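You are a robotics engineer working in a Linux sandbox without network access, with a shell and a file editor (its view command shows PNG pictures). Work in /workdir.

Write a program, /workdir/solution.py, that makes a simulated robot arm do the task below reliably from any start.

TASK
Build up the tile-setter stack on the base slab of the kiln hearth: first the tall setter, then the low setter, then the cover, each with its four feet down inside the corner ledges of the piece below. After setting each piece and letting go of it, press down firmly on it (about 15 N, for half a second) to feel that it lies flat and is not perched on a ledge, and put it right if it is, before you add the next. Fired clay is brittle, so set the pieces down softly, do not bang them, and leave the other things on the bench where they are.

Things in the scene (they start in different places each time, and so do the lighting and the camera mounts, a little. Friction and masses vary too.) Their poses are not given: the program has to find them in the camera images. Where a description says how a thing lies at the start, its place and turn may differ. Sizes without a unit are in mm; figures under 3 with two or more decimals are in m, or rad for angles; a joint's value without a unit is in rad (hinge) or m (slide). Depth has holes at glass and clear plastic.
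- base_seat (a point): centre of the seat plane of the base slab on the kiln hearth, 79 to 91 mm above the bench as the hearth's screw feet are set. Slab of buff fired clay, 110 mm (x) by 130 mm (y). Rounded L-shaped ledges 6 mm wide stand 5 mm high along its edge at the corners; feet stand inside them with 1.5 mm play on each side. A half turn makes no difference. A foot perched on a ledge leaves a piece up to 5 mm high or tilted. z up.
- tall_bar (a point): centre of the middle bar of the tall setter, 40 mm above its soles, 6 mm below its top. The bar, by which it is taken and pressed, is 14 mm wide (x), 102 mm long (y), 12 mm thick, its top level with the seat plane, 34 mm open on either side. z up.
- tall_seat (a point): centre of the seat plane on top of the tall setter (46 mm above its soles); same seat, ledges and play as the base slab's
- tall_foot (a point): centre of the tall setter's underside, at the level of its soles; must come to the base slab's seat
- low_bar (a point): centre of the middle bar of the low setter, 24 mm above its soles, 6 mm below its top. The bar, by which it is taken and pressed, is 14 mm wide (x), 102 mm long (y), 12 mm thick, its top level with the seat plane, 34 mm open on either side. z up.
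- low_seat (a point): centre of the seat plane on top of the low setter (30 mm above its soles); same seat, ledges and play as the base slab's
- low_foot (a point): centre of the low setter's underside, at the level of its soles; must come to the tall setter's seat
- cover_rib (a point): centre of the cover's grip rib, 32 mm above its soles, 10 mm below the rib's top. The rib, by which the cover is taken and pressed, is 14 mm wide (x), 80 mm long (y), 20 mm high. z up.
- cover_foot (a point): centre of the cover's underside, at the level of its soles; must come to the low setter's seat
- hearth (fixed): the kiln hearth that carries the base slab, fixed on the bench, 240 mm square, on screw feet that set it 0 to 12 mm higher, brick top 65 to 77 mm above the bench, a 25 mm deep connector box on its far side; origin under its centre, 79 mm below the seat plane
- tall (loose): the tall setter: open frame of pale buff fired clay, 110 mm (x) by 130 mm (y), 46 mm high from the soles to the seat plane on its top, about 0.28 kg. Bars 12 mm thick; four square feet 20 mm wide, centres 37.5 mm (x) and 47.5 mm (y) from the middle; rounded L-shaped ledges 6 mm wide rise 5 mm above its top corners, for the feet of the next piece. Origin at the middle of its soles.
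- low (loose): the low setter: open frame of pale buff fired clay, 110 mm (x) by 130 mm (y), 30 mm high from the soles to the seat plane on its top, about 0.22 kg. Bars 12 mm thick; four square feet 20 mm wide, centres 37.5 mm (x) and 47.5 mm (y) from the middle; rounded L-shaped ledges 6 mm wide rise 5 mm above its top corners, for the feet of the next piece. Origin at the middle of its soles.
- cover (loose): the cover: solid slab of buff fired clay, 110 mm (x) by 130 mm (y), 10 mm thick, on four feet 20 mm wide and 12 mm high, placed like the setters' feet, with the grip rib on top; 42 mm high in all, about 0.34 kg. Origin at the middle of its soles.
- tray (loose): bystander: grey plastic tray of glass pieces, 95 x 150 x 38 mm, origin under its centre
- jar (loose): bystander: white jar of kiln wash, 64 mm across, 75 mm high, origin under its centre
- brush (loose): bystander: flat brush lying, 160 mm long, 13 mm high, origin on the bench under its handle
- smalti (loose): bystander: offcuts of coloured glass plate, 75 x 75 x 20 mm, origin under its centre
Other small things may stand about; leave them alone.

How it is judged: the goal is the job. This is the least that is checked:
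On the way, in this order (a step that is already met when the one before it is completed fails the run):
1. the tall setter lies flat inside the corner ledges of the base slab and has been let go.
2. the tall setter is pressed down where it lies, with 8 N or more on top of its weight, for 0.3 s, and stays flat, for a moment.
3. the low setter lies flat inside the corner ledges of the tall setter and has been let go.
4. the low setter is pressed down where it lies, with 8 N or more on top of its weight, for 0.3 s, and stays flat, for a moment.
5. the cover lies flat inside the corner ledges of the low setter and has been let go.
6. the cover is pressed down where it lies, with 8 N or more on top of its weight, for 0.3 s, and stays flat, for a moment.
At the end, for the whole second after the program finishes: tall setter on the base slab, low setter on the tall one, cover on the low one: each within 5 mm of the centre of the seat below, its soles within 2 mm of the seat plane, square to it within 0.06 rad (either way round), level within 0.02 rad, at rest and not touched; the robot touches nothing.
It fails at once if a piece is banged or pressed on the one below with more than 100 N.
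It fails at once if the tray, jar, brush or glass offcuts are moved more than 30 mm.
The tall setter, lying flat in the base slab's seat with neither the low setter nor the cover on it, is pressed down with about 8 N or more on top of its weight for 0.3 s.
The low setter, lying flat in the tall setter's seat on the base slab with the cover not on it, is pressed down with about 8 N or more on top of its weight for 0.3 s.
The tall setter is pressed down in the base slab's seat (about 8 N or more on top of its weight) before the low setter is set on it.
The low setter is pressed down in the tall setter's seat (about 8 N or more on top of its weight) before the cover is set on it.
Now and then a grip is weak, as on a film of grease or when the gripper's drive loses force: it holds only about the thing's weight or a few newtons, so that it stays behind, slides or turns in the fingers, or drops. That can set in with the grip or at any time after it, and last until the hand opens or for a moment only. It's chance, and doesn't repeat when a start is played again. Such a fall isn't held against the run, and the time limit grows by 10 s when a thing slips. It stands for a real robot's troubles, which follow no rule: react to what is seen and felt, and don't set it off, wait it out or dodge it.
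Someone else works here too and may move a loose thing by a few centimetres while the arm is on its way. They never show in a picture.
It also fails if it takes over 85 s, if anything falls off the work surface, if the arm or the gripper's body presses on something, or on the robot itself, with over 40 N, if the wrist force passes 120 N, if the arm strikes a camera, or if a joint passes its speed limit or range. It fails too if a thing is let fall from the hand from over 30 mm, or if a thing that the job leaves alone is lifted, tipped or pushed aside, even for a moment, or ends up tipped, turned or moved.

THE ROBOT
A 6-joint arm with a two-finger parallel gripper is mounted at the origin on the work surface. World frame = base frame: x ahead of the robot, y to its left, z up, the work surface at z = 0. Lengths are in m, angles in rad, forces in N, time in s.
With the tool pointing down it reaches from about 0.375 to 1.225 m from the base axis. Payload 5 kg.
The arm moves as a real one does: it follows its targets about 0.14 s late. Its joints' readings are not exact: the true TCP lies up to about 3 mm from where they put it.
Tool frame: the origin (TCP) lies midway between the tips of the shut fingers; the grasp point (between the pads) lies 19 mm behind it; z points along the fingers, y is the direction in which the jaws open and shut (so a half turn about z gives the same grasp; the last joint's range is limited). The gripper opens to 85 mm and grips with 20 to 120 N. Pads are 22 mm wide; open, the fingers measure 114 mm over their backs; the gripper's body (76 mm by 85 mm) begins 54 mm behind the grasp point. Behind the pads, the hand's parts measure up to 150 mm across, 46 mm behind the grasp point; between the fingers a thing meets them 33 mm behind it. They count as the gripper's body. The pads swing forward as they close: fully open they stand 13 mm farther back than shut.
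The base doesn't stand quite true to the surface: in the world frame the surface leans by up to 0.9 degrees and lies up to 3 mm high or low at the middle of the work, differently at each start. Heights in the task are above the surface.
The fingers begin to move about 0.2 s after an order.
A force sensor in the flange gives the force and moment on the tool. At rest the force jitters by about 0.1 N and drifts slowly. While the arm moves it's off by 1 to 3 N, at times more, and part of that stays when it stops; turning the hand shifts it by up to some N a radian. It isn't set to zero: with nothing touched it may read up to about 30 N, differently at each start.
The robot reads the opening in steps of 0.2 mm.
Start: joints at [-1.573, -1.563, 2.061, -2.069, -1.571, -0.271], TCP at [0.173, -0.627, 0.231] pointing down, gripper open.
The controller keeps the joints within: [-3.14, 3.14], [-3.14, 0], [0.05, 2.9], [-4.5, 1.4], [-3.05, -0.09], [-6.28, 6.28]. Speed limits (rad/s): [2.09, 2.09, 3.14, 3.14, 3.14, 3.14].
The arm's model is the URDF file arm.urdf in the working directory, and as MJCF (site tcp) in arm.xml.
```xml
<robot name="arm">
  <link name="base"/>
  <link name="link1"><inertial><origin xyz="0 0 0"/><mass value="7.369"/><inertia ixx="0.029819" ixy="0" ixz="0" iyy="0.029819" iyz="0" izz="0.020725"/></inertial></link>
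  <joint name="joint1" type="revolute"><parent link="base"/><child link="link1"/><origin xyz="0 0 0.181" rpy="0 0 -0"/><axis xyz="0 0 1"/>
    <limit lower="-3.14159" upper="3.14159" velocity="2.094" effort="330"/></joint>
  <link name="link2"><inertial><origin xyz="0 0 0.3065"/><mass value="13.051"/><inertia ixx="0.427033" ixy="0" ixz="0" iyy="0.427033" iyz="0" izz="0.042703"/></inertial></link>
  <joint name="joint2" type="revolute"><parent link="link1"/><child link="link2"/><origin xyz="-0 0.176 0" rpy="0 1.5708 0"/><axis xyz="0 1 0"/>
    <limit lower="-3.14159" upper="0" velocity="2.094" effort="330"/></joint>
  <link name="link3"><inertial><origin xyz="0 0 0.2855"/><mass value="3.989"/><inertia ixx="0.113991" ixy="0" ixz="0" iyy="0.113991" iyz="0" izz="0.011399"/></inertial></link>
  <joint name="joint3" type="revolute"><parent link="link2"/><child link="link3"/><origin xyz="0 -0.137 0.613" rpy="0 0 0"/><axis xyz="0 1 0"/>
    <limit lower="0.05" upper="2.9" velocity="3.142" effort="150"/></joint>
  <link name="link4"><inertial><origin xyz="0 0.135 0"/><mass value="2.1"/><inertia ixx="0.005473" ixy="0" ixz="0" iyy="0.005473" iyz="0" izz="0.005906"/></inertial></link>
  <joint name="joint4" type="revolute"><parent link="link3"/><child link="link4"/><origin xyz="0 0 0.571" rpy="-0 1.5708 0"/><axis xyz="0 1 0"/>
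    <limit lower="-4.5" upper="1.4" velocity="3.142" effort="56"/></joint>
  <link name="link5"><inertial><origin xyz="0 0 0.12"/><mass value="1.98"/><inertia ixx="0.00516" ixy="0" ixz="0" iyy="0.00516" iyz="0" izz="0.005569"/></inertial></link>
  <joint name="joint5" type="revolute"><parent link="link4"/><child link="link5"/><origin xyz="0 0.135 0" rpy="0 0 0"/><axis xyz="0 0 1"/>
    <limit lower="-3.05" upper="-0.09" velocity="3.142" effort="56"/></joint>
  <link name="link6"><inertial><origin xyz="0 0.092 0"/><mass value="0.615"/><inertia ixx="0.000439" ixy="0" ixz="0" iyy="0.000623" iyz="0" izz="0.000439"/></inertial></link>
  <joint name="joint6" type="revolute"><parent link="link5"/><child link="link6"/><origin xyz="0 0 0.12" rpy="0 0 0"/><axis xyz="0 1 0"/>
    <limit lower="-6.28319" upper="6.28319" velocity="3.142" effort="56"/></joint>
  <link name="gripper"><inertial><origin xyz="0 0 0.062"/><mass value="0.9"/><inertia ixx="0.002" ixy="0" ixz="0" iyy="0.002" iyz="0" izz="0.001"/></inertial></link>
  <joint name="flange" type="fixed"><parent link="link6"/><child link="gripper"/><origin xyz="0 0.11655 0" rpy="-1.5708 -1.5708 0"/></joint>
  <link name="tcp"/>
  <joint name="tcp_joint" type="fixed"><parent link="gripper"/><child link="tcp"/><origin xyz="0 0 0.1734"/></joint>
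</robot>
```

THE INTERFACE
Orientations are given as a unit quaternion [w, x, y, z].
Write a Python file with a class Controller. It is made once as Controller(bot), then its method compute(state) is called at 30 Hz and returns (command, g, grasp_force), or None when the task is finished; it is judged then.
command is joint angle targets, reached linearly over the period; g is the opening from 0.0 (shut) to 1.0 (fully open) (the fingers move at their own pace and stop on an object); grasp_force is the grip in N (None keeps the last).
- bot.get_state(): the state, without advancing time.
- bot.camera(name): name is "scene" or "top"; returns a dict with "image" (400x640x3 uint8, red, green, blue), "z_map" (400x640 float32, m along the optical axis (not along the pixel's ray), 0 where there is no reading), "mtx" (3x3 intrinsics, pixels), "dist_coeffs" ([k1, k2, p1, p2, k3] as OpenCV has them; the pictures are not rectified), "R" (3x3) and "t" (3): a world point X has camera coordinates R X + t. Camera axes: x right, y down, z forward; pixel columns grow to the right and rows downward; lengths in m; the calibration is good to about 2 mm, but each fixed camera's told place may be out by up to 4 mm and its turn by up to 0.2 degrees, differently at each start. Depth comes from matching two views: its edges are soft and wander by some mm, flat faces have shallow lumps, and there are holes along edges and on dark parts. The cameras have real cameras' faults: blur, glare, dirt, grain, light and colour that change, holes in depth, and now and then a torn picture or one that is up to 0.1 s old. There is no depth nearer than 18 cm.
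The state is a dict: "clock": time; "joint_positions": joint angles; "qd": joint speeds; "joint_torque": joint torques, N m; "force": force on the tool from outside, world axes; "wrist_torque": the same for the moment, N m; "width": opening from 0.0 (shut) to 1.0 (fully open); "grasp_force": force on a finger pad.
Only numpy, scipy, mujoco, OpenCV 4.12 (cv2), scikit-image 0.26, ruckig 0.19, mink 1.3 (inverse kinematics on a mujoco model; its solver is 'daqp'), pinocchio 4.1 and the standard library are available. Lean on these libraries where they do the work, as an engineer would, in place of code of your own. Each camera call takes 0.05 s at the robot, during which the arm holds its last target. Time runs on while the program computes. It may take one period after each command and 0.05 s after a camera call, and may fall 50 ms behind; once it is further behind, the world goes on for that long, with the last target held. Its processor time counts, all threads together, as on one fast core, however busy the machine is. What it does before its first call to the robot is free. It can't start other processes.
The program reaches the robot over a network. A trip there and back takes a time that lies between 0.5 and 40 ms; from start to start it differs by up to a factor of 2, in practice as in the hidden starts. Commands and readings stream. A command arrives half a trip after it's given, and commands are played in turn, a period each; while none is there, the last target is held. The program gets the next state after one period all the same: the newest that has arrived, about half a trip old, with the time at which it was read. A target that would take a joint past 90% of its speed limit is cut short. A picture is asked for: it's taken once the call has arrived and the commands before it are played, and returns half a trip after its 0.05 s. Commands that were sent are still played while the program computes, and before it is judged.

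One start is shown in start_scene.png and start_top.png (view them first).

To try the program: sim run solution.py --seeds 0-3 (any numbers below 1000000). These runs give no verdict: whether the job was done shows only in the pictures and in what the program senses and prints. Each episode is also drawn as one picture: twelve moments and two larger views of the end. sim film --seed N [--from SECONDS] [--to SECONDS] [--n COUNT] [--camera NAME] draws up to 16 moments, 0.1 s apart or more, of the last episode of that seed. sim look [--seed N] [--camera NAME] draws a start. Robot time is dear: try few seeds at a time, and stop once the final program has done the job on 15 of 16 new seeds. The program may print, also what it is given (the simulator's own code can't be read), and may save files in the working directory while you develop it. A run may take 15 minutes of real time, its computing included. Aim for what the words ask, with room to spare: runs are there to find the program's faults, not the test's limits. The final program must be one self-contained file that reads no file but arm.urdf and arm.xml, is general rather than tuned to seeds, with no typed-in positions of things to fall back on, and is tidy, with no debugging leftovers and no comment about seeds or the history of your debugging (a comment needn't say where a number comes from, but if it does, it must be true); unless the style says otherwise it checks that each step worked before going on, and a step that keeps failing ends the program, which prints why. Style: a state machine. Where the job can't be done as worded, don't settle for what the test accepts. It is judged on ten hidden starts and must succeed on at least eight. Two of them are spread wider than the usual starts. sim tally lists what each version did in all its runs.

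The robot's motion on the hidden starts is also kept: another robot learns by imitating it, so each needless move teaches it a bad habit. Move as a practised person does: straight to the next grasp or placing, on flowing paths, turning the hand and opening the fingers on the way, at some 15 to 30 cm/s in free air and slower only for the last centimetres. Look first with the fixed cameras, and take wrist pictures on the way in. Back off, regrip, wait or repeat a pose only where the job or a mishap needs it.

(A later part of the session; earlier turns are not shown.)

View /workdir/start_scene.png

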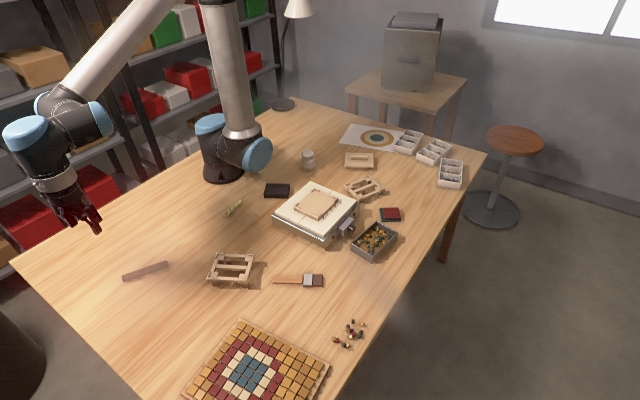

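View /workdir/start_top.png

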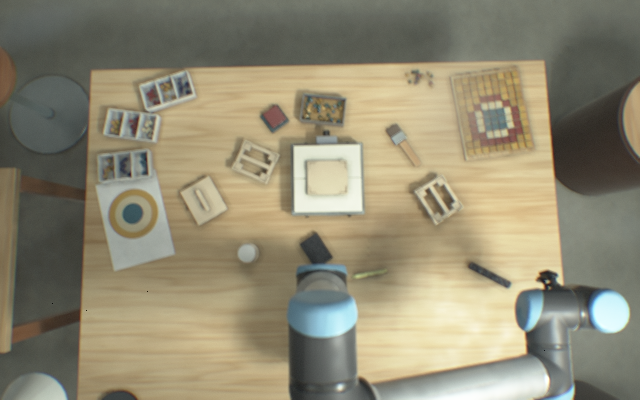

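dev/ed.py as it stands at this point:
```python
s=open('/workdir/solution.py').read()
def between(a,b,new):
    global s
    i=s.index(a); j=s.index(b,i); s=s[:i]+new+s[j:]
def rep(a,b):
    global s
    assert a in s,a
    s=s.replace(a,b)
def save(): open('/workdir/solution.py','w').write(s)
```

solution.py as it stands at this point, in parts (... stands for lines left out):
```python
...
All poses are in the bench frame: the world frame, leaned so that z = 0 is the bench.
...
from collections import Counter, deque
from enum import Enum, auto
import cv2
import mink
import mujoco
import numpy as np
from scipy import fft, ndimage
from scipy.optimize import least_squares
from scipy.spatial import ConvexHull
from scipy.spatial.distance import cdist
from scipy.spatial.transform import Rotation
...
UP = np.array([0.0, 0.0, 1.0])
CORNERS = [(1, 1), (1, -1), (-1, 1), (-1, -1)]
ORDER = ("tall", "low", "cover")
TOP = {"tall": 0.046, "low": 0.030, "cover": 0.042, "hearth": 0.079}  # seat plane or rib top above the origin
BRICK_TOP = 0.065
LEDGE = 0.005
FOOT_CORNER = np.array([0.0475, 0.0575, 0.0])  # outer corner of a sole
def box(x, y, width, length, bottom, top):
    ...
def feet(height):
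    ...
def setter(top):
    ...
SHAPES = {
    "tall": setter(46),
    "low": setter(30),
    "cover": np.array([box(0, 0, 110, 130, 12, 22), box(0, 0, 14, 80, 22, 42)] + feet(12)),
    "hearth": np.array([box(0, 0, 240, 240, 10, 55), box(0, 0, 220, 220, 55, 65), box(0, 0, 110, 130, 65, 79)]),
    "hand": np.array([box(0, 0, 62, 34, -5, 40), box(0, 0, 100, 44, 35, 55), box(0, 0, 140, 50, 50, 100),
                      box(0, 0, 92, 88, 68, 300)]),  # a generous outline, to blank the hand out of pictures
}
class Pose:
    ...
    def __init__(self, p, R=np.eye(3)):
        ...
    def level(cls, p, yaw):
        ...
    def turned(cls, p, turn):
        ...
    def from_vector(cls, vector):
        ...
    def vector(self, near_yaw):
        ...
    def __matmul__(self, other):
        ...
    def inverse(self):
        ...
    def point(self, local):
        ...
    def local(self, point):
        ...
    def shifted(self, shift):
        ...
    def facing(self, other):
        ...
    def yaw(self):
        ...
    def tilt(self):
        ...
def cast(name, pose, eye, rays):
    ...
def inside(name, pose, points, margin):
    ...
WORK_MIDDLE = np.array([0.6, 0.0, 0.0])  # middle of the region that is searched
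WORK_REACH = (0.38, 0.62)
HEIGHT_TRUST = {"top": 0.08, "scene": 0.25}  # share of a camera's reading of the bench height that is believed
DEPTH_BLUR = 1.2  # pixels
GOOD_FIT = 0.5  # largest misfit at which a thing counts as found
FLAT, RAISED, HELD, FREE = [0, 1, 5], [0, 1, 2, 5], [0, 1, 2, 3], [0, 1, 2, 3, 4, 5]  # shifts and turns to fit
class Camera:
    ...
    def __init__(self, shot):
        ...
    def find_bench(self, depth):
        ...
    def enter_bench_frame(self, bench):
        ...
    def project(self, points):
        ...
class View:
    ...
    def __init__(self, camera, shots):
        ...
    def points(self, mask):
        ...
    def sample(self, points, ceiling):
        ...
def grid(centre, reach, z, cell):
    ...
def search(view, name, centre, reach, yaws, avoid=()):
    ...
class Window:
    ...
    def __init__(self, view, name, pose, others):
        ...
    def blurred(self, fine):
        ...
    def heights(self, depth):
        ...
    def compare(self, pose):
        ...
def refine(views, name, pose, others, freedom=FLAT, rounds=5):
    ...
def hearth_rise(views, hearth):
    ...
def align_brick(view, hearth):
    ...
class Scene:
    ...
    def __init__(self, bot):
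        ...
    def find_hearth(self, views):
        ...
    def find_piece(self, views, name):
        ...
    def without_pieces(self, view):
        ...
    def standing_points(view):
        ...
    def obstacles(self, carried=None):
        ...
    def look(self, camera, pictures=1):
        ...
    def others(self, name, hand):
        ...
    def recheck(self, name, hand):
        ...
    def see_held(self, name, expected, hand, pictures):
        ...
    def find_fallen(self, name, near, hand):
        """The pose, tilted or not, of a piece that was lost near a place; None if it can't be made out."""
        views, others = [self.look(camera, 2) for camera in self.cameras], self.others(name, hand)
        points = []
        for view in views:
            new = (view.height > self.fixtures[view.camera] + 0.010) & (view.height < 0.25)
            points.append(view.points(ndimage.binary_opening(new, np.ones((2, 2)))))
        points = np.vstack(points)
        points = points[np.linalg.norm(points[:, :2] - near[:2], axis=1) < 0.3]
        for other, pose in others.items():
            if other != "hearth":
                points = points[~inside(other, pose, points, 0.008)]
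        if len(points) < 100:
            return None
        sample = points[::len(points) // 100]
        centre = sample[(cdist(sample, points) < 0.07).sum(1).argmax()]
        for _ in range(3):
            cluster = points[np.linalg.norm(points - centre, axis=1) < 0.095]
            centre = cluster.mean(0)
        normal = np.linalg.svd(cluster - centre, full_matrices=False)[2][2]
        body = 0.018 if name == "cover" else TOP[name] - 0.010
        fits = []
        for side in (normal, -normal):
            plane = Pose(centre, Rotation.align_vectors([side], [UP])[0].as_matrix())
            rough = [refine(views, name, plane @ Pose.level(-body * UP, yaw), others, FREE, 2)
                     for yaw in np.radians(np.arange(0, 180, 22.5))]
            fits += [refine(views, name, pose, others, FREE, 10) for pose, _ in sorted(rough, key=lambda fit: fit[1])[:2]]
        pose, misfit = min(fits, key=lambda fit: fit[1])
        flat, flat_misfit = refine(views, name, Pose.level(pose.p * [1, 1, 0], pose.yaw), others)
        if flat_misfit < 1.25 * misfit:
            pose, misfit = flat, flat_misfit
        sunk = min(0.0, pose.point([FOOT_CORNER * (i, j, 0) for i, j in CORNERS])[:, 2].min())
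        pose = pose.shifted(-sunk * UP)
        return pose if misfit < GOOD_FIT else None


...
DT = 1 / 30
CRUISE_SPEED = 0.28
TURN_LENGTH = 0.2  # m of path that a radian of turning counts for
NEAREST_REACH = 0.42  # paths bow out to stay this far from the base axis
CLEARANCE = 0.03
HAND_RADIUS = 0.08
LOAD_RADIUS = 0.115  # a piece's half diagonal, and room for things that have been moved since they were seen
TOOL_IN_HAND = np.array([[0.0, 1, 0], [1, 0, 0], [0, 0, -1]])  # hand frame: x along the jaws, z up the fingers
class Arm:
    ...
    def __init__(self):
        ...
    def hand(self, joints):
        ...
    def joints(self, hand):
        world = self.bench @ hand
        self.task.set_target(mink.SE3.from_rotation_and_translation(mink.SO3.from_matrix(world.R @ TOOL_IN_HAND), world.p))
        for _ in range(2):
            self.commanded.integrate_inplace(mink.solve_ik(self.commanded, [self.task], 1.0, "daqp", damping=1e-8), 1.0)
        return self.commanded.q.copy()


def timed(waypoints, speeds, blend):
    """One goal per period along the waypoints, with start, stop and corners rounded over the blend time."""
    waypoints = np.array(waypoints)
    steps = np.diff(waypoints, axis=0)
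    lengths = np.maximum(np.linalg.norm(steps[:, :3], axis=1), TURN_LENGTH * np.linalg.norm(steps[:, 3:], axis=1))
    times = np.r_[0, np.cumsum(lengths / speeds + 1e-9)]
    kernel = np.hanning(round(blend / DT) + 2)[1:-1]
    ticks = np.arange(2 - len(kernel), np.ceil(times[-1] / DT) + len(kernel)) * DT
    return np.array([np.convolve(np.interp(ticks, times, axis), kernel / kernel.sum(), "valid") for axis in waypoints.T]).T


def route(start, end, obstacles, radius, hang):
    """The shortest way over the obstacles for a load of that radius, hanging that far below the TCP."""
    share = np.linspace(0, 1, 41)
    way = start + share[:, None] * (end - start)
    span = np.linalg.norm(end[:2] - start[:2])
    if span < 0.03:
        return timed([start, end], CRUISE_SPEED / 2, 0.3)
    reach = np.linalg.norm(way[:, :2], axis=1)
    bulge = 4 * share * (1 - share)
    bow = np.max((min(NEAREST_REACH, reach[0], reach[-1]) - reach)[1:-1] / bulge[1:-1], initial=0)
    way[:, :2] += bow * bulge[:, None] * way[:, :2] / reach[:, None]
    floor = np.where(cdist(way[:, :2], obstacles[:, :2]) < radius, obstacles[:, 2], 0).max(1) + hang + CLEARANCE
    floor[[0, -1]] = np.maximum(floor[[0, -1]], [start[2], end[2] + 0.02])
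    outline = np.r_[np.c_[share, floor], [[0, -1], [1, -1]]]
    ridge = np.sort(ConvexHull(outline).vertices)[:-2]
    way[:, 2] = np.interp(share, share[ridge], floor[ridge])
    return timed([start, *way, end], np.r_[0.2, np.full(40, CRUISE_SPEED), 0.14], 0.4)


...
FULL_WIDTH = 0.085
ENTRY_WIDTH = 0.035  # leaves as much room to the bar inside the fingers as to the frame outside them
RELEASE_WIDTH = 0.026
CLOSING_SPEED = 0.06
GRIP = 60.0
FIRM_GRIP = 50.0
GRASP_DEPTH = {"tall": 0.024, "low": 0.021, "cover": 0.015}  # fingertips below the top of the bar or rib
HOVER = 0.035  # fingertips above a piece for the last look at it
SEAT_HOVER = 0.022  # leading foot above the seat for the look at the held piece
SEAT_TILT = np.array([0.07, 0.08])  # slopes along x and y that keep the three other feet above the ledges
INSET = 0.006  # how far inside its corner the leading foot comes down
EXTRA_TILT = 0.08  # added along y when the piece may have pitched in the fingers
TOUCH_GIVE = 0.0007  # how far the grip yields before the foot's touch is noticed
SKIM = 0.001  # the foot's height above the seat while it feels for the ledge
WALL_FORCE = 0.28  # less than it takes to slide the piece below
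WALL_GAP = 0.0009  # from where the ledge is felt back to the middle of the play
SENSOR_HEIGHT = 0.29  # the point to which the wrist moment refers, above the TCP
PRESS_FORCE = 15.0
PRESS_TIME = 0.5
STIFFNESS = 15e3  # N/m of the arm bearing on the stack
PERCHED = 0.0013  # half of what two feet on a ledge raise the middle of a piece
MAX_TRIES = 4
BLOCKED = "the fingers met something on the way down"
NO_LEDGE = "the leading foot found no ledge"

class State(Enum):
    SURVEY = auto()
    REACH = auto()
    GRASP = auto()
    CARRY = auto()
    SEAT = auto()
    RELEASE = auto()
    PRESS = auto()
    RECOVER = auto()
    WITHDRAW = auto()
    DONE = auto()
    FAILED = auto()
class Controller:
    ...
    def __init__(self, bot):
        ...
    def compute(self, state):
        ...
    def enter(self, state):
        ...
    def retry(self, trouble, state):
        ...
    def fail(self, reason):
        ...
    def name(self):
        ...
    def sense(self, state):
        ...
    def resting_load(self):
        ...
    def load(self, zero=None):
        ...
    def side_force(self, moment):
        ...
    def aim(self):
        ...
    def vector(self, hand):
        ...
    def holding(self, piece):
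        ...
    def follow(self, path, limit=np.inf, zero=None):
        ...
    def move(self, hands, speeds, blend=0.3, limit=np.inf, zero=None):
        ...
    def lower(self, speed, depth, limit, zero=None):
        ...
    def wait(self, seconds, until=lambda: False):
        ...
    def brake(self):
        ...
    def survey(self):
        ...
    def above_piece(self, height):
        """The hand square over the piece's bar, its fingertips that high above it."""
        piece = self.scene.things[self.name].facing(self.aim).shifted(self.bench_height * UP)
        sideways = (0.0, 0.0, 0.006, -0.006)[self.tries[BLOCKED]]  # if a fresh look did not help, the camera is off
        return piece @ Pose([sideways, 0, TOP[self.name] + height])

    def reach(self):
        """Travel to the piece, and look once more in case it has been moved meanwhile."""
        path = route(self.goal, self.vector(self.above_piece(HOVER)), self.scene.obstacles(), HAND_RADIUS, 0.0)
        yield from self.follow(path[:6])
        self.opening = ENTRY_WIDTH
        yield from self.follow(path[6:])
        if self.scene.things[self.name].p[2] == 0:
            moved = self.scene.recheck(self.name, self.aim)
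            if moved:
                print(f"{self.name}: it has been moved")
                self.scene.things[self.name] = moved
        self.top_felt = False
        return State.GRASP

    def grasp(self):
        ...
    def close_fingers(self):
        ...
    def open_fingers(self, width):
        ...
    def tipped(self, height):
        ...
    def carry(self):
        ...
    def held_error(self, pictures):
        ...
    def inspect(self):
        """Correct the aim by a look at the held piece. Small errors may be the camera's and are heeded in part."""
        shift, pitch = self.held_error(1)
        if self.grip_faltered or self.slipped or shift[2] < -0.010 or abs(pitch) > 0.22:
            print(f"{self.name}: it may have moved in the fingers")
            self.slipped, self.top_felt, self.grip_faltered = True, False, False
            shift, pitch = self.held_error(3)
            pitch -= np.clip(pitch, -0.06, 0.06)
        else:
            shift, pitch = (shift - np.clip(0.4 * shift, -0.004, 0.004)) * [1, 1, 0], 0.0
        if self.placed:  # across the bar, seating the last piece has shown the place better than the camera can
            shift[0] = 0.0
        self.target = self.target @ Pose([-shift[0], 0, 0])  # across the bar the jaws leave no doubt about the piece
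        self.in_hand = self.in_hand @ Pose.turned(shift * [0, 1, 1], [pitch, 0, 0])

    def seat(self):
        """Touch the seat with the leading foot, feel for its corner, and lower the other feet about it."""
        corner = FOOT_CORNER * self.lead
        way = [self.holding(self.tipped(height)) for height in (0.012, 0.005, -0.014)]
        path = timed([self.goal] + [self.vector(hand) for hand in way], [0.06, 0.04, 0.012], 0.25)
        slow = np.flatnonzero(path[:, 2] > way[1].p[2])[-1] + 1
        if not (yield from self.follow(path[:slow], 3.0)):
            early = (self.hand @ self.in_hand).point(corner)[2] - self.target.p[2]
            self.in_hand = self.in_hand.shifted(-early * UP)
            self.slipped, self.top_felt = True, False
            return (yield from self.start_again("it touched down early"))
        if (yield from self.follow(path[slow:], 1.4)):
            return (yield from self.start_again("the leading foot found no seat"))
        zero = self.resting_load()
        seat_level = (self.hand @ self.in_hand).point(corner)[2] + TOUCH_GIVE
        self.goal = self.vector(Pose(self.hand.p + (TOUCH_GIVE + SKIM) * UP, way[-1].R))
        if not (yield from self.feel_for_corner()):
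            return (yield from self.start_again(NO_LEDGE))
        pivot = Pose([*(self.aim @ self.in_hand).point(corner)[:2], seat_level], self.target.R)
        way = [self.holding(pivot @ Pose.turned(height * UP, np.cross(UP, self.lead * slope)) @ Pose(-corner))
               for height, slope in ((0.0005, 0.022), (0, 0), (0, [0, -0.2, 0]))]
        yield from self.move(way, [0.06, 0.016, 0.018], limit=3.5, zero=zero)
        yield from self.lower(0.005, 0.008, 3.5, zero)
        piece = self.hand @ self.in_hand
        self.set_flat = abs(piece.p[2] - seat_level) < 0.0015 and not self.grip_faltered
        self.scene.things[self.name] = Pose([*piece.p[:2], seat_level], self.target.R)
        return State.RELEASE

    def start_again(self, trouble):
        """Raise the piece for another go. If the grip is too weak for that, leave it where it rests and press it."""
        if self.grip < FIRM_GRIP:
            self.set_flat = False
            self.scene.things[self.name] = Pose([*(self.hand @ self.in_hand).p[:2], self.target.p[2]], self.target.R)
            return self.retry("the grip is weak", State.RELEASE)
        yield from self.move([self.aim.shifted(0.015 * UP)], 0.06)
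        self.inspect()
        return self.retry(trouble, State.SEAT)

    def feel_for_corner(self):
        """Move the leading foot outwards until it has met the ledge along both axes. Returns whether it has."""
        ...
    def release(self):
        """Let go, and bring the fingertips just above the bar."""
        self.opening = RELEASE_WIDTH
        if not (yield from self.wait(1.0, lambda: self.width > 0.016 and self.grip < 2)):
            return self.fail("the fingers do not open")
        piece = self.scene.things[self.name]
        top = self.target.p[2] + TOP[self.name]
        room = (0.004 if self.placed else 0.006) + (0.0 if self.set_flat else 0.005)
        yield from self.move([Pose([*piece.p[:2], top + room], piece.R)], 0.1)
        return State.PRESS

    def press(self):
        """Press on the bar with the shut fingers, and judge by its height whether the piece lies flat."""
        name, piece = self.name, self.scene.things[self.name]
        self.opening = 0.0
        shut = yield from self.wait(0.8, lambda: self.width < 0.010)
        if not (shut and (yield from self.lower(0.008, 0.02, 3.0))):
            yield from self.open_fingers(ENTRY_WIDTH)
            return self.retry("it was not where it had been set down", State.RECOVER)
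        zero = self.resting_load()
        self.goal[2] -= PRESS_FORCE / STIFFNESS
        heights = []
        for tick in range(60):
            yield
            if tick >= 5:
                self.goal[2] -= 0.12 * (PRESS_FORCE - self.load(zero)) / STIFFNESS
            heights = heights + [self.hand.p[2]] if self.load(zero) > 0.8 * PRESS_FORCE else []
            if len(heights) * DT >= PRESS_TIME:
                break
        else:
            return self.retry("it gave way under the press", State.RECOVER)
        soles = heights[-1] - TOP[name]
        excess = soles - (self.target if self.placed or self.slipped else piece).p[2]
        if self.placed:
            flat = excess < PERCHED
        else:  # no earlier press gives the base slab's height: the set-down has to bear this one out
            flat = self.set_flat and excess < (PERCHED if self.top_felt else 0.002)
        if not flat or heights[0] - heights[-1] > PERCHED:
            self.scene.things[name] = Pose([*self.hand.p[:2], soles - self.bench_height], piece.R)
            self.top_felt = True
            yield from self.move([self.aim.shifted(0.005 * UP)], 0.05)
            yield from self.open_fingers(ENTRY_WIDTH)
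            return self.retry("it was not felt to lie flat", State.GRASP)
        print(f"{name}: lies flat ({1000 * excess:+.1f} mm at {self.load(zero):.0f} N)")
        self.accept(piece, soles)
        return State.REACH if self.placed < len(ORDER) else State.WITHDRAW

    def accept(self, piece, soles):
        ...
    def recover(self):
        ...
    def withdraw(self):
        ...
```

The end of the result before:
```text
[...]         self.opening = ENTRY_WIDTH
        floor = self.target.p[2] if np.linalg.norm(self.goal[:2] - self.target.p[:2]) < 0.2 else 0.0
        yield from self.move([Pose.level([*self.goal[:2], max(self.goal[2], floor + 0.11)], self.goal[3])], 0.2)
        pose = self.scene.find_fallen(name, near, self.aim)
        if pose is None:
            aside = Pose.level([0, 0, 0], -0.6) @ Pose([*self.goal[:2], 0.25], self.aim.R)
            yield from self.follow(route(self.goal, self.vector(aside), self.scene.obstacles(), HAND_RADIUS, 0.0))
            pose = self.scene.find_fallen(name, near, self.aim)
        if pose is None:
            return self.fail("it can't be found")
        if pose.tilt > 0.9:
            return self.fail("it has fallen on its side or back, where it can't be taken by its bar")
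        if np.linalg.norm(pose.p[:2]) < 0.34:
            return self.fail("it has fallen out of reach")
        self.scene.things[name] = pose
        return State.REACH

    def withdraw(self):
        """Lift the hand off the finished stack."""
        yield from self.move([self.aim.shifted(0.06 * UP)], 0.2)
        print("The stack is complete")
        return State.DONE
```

```bash
cd /workdir; cat > dev/mg.py <<'E'
import pickle,numpy as np,sys
R={k:[] for k in ('grasp','fast','slow','press','carry')}
for k in sys.argv[1:]:
    log,shots,info=pickle.load(open(f'data/r{k}.pkl','rb'))
    F=np.array([l['force'][2] for l in log]); L=np.array([F[i]-np.median(F[max(0,i-11):max(1,i-3)]) for i in range(len(F))]); z=np.array([l['goal'][2] for l in log]); T=[l['tag'] for l in log]
    for i in range(1,len(log)):
        if T[i]!=T[i-1]:
            j=i
            while j<len(T) and T[j]==T[i]: j+=1
            if T[i]=='GRASP': R['grasp'].append(L[i:j-6].max())
            if T[i]=='CARRY': R['carry'].append(L[i+15:j].max())
            if T[i]=='SEAT':
                e=i+3+np.flatnonzero(np.diff(z[i+3:j])>.001)[0]; d=-np.diff(z[i:e+1])*30; s=i+np.flatnonzero(d>.02)[-1]+1
                R['fast'].append(L[i:s].max()); R['slow'].append(L[s:max(s+1,e-2)].max())
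            if T[i]=='PRESS': e=i+np.flatnonzero(L[i:j]>3)[0]; R['press'].append(L[i+8:e-1].max())
for k,v in R.items(): print(k,len(v),'mean %.2f'%np.mean(v),np.round(np.sort(v)[-6:],2))
E
python dev/mg.py 0 2 3 4 5 6 7 8 14 15 16 17 18 19
```

```text
Traceback (most recent call last):
  File "/workdir/dev/mg.py", line 11, in <module>
    if T[i]=='CARRY': R['carry'].append(L[i+15:j].max())
                                        ~~~~~~~~~~~~~^^
ValueError: zero-size array to reduction operation maximum which has no identity
```

```bash
cd /workdir; sed -i 's/L\[i+15:j\].max()/L[i+15:j].max(initial=0)/' dev/mg.py; python dev/mg.py 0 2 3 4 5 6 7 8 14 15 16 17 18 19
```

```text
grasp 45 mean 1.61 [2.21 2.27 2.29 2.33 2.49 2.51]
fast 45 mean 1.07 [1.58 1.59 1.62 1.81 2.04 2.1 ]
slow 45 mean 0.47 [0.91 0.92 0.98 1.01 1.04 1.11]
press 45 mean 0.78 [1.09 1.1  1.12 1.18 1.27 1.39]
carry 45 mean 2.41 [3.13 3.19 3.2  3.21 3.25 3.25]
```

```bash
cd /workdir; python - <<'E'
import sys; sys.path.insert(0,'dev')
from ed import *
rep("""    span = np.linalg.norm(end[:2] - start[:2])
    if span < 0.03:
        return timed([start, end], CRUISE_SPEED / 2, 0.3)
""","""    if np.linalg.norm(end[:2] - start[:2]) < 0.03:
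        lifted = np.r_[start[:2], start[2] + np.clip(end[2] - start[2], 0, 0.015), start[3:]]
        return timed([start, lifted, end], CRUISE_SPEED / 2, 0.3)
""")
rep("""        self.task.set_target(mink.SE3.from_rotation_and_translation(mink.SO3.from_matrix(world.R @ TOOL_IN_HAND), world.p))
""","""        turn = mink.SO3.from_matrix(world.R @ TOOL_IN_HAND)
        self.task.set_target(mink.SE3.from_rotation_and_translation(turn, world.p))
""")
rep("""    return np.array([np.convolve(np.interp(ticks, times, axis), kernel / kernel.sum(), "valid") for axis in waypoints.T]).T
""","""    kernel /= kernel.sum()
    return np.array([np.convolve(np.interp(ticks, times, axis), kernel, "valid") for axis in waypoints.T]).T
""")
rep("""            fits += [refine(views, name, pose, others, FREE, 10) for pose, _ in sorted(rough, key=lambda fit: fit[1])[:2]]
""","""            rough.sort(key=lambda fit: fit[1])
            fits += [refine(views, name, pose, others, FREE, 10) for pose, _ in rough[:2]]
""")
rep("""        if self.scene.things[self.name].p[2] == 0:
""","""        piece = self.scene.things[self.name]
        if piece.p[2] < 0.001 and piece.tilt < 0.001:
""")
between("    def seat(self)","    def start_again",'''    def seat(self):
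        """Touch the seat with the leading foot, feel for its corner, and lower the other feet about it."""
        way = [self.holding(self.tipped(height)) for height in (0.012, 0.005, -0.014)]
        path = timed([self.goal] + [self.vector(hand) for hand in way], [0.06, 0.04, 0.012], 0.25)
        slow = np.flatnonzero(path[:, 2] > way[1].p[2])[-1] + 1
        if not (yield from self.follow(path[:slow], 4.0)):
            self.in_hand = self.in_hand.shifted((self.target.p[2] - self.leading_foot(self.hand)[2]) * UP)
            self.slipped, self.top_felt = True, False
            return (yield from self.start_again("it touched down early"))
        if (yield from self.follow(path[slow:], 1.9)):
            return (yield from self.start_again("the leading foot found no seat"))
        zero = self.resting_load()
        seat_level = self.leading_foot(self.hand)[2] + TOUCH_GIVE
        self.goal = self.vector(Pose(self.hand.p + (TOUCH_GIVE + SKIM) * UP, way[-1].R))
        if not (yield from self.feel_for_corner()):
            return (yield from self.start_again(NO_LEDGE))
        yield from self.lower_other_feet(seat_level, zero)
        piece = self.hand @ self.in_hand
        self.set_flat = abs(piece.p[2] - seat_level) < 0.0015 and not self.grip_faltered
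        self.scene.things[self.name] = Pose([*piece.p[:2], seat_level], self.target.R)
        return State.RELEASE

    def leading_foot(self, hand):
        return (hand @ self.in_hand).point(FOOT_CORNER * self.lead)

    def lower_other_feet(self, seat_level, zero):
        """Level the piece about its leading foot until it bears; past level if it has pitched in the fingers."""
        pivot = Pose([*self.leading_foot(self.aim)[:2], seat_level], self.target.R)
        to_middle = Pose(-FOOT_CORNER * self.lead)
        way = [self.holding(pivot @ Pose.turned(height * UP, np.cross(UP, self.lead * slope)) @ to_middle)
               for height, slope in ((0.0005, 0.022), (0, 0), (0, [0, -0.2, 0]))]
        yield from self.move(way, [0.06, 0.016, 0.018], limit=SET_DOWN_FORCE, zero=zero)
        yield from self.lower(0.005, 0.008, SET_DOWN_FORCE, zero)

''')
rep("TOUCH_GIVE = 0.0007","TOUCH_GIVE = 0.0009")
rep("PRESS_FORCE = 15.0\n","SET_DOWN_FORCE = 3.5\nPRESS_FORCE = 15.0\n")
rep("flat = excess < PERCHED\n","flat = abs(excess) < PERCHED\n")
rep("flat = self.set_flat and excess < (PERCHED if self.top_felt else 0.002)","flat = self.set_flat and -0.008 < excess < (PERCHED if self.top_felt else 0.002)")
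rep("""        if self.placed:  # across the bar, seating the last piece has shown the place better than the camera can
            shift[0] = 0.0
        self.target = self.target @ Pose([-shift[0], 0, 0])  # across the bar the jaws leave no doubt about the piece
""","""        if not self.placed:  # the jaws centre the bar, so an error across it is the seat's, until that has been felt
            self.target = self.target @ Pose([-shift[0], 0, 0])
""")
save()
E
awk 'length>120{print FNR": "length}' solution.py; md5sum solution.py; sim run solution.py --seeds 100-103
```

```text
e31cd0074bbdbaa3157859b71e19b952  solution.py
seed 100: ran (41.73 s, 0.29 s of it while the program computed)
  peaks (forces smoothed over 0.04 s; joint_speed as a share of its limit): {'wrist_N': 22.09, 'joint_speed': 0.47}
  printed:
    tall: lies flat (-1.6 mm at 14 N)
    low: lies flat (+0.0 mm at 15 N)
    cover: lies flat (+0.1 mm at 15 N)
    The stack is complete
seed 101: ran (40.99 s, 0.29 s of it while the program computed)
  peaks (forces smoothed over 0.04 s; joint_speed as a share of its limit): {'wrist_N': 20.82, 'joint_speed': 0.33}
  printed:
    tall: lies flat (-0.7 mm at 15 N)
    low: lies flat (+0.0 mm at 15 N)
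    cover: lies flat (+0.0 mm at 14 N)
    The stack is complete
seed 102: ran (41.16 s, 0.24 s of it while the program computed)
  peaks (forces smoothed over 0.04 s; joint_speed as a share of its limit): {'wrist_N': 23.45, 'joint_speed': 0.33}; upsets: ['tall was moved 26 mm at 3.6 s']
  printed:
    tall: it has been moved
    tall: lies flat (-3.9 mm at 13 N)
    low: lies flat (+0.0 mm at 15 N)
    cover: lies flat (+0.1 mm at 14 N)
    The stack is complete
seed 103: ran (38.72 s, 0.34 s of it while the program computed)
  peaks (forces smoothed over 0.04 s; joint_speed as a share of its limit): {'wrist_N': 19.43, 'joint_speed': 0.39}; upsets: ['tall was moved 18 mm at 1.3 s']
  printed:
    tall: it has been moved
    tall: lies flat (+0.1 mm at 14 N)
    low: lies flat (+0.0 mm at 15 N)
    cover: lies flat (+0.1 mm at 15 N)
    The stack is complete
seed 100 drawn, picture: /workdir/pics/film_35_100.png
seed 101 drawn, picture: /workdir/pics/film_35_101.png
seed 102 drawn, picture: /workdir/pics/film_35_102.png
seed 103 drawn, picture: /workdir/pics/film_35_103.png
4 run
```

```bash
cd /workdir; sim run solution.py --seeds 104-107 | grep -v drawn; sim run solution.py --seeds 108-111 | grep -v drawn
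```

```text
seed 104: ran (40.96 s, 0.25 s of it while the program computed)
  peaks (forces smoothed over 0.04 s; joint_speed as a share of its limit): {'wrist_N': 19.34, 'joint_speed': 0.56}
  printed:
    tall: lies flat (-1.4 mm at 14 N)
    low: lies flat (+0.1 mm at 15 N)
    cover: lies flat (+0.1 mm at 14 N)
    The stack is complete
seed 105: ran (42.8 s, 0.45 s of it while the program computed)
  peaks (forces smoothed over 0.04 s; joint_speed as a share of its limit): {'wrist_N': 18.46, 'joint_speed': 0.47}; upsets: ['tall was moved 29 mm at 4.1 s']
  printed:
    tall: it has been moved
    tall: lies flat (-3.1 mm at 15 N)
    low: it may have moved in the fingers
    low: lies flat (+0.1 mm at 15 N)
    cover: lies flat (+0.0 mm at 14 N)
    The stack is complete
seed 106: ran (41.43 s, 0.16 s of it while the program computed)
  peaks (forces smoothed over 0.04 s; joint_speed as a share of its limit): {'wrist_N': 22.71, 'joint_speed': 0.55}
  printed:
    tall: lies flat (-2.1 mm at 15 N)
    low: lies flat (+0.0 mm at 15 N)
    cover: lies flat (+0.1 mm at 15 N)
    The stack is complete
seed 107: ran (39.26 s, 0.22 s of it while the program computed)
  peaks (forces smoothed over 0.04 s; joint_speed as a share of its limit): {'wrist_N': 28.27, 'joint_speed': 0.44}
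  printed:
    tall: lies flat (-2.8 mm at 14 N)
    low: lies flat (+0.0 mm at 15 N)
    cover: lies flat (+0.1 mm at 15 N)
    The stack is complete
4 run
seed 108: ran (43.68 s, 0.57 s of it while the program computed)
  peaks (forces smoothed over 0.04 s; joint_speed as a share of its limit): {'wrist_N': 19.2, 'joint_speed': 0.49}; upsets: ['tall was moved 27 mm at 1.7 s']
  printed:
    tall: it has been moved
    tall: lies flat (-2.5 mm at 15 N)
    low: lies flat (+0.1 mm at 15 N)
    cover: slipped out of the fingers
    cover: lies flat (+0.1 mm at 15 N)
    The stack is complete
seed 109: ran (38.77 s, 0.37 s of it while the program computed)
  peaks (forces smoothed over 0.04 s; joint_speed as a share of its limit): {'wrist_N': 18.26, 'joint_speed': 0.61}
  printed:
    tall: lies flat (+0.0 mm at 15 N)
    low: lies flat (+0.1 mm at 15 N)
    cover: lies flat (+0.1 mm at 15 N)
    The stack is complete
seed 110: ran (42.36 s, 0.31 s of it while the program computed)
  peaks (forces smoothed over 0.04 s; joint_speed as a share of its limit): {'wrist_N': 18.06, 'joint_speed': 0.33}
  printed:
    tall: lies flat (+0.9 mm at 15 N)
    low: lies flat (+0.0 mm at 15 N)
    cover: lies flat (+0.1 mm at 14 N)
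    The stack is complete
seed 111: ran (42.15 s, 0.33 s of it while the program computed)
  peaks (forces smoothed over 0.04 s; joint_speed as a share of its limit): {'wrist_N': 21.32, 'joint_speed': 0.46}
  printed:
    tall: lies flat (+0.9 mm at 14 N)
    low: lies flat (+0.0 mm at 15 N)
    cover: lies flat (+0.1 mm at 14 N)
    The stack is complete
4 run
```

```bash
cd /workdir; sim run solution.py --seeds 112-115 | grep -v drawn; python - <<'E'
import cv2,glob,numpy as np
ims=[]
for s in range(100,116):
    im=cv2.imread(glob.glob(f'pics/film_*_{s}.png')[0])[675:,600:]
    c=cv2.resize(im[130:330,190:410],None,fx=2,fy=2,interpolation=cv2.INTER_CUBIC); cv2.putText(c,str(s),(5,22),0,.7,(0,255,255),2); ims.append(c)
cv2.imwrite('pics/ends.png',np.vstack([np.hstack(ims[i:i+4]) for i in range(0,16,4)]))
E
sim tally; md5sum solution.py
```

View /workdir/pics/ends.png

```text
seed 112: ran (41.2 s, 0.47 s of it while the program computed)
  peaks (forces smoothed over 0.04 s; joint_speed as a share of its limit): {'wrist_N': 22.98, 'joint_speed': 0.33}
  printed:
    tall: lies flat (-1.5 mm at 13 N)
    low: lies flat (+0.0 mm at 15 N)
    cover: lies flat (+0.1 mm at 15 N)
    The stack is complete
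seed 113: ran (40.4 s, 0.33 s of it while the program computed)
  peaks (forces smoothed over 0.04 s; joint_speed as a share of its limit): {'wrist_N': 22.85, 'joint_speed': 0.61}
  printed:
    tall: lies flat (-0.8 mm at 15 N)
    low: lies flat (+0.1 mm at 15 N)
    cover: lies flat (+0.0 mm at 15 N)
    The stack is complete
seed 114: ran (42.27 s, 0.38 s of it while the program computed)
  peaks (forces smoothed over 0.04 s; joint_speed as a share of its limit): {'wrist_N': 23.46, 'joint_speed': 0.33}
  printed:
    tall: lies flat (-4.1 mm at 13 N)
    low: lies flat (+0.0 mm at 15 N)
    cover: lies flat (+0.1 mm at 14 N)
    The stack is complete
seed 115: ran (39.93 s, 0.26 s of it while the program computed)
  peaks (forces smoothed over 0.04 s; joint_speed as a share of its limit): {'wrist_N': 20.61, 'joint_speed': 0.33}
  printed:
    tall: lies flat (-1.2 mm at 14 N)
    low: lies flat (+0.0 mm at 15 N)
    cover: lies flat (+0.0 mm at 14 N)
    The stack is complete
4 run
versions 1-3: 9 runs
version 4, dev/run_exp.py: 1 runs, on seeds 0; peak wrist force 63 N, highest fall 0 mm, largest shift of a thing to be left alone 0 mm
version 5, dev/logged.py: 1 runs, on seeds 3; peak wrist force 17 N, highest fall 0 mm, largest shift of a thing to be left alone 0 mm
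version 6, dev/logged.py: 3 runs, on seeds 0-2; peak wrist force 18 N, highest fall 0 mm, largest shift of a thing to be left alone 0 mm
version 7, dev/logged.py: 4 runs, on seeds 4-7; peak wrist force 22 N, highest fall 0 mm, largest shift of a thing to be left alone 0 mm
version 8, dev/logged.py: 1 runs, on seeds 8; peak wrist force 19 N, highest fall 0 mm, largest shift of a thing to be left alone 0 mm
version 9, dev/logged.py: 1 runs, on seeds 9; peak wrist force 59 N, highest fall 0 mm, largest shift of a thing to be left alone 0 mm
version 10, dev/logged.py: 1 runs, on seeds 10; peak wrist force 17 N, highest fall 96 mm, largest shift of a thing to be left alone 0 mm
version 11, dev/logged.py: 1 runs, on seeds 11; peak wrist force 22 N, highest fall 82 mm, largest shift of a thing to be left alone 0 mm
version 12, dev/logged.py: 1 runs, on seeds 12; peak wrist force 121 N, highest fall 35 mm, largest shift of a thing to be left alone 0 mm
version 13, dev/logged.py: 2 runs, on seeds 12-13; peak wrist force 12 N, highest fall 29 mm, largest shift of a thing to be left alone 0 mm
version 14, dev/logged.py: 6 runs, on seeds 14-19; peak wrist force 23 N, highest fall 0 mm, largest shift of a thing to be left alone 0 mm
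version 15, solution.py as it stands: 16 runs, on seeds 100-115; peak wrist force 28 N, highest fall 0 mm, largest shift of a thing to be left alone 0 mm
e31cd0074bbdbaa3157859b71e19b952  solution.py
```

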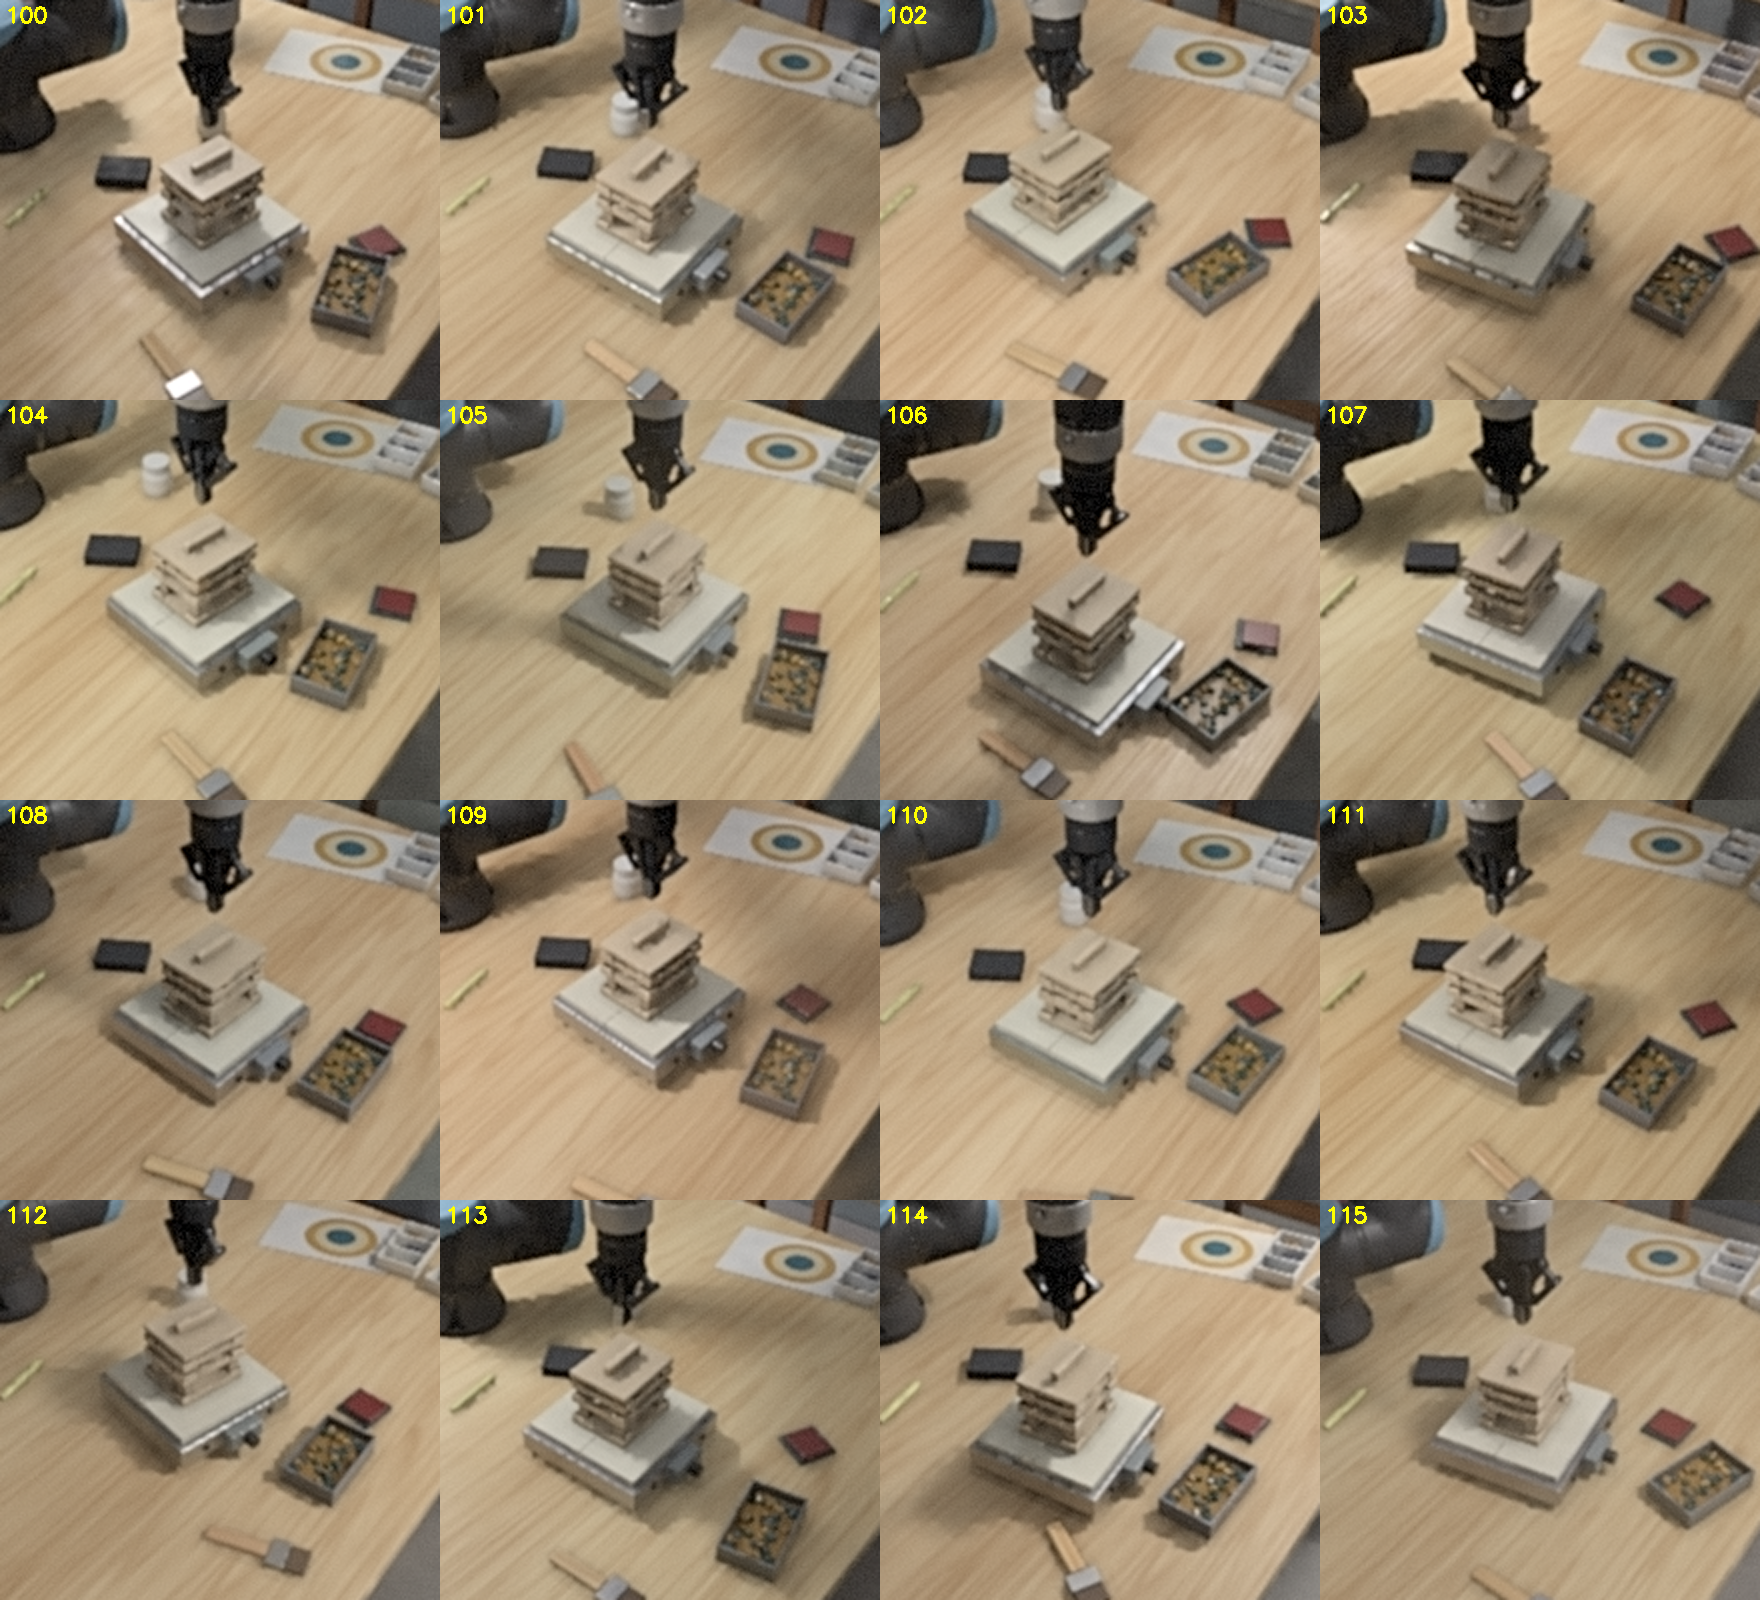

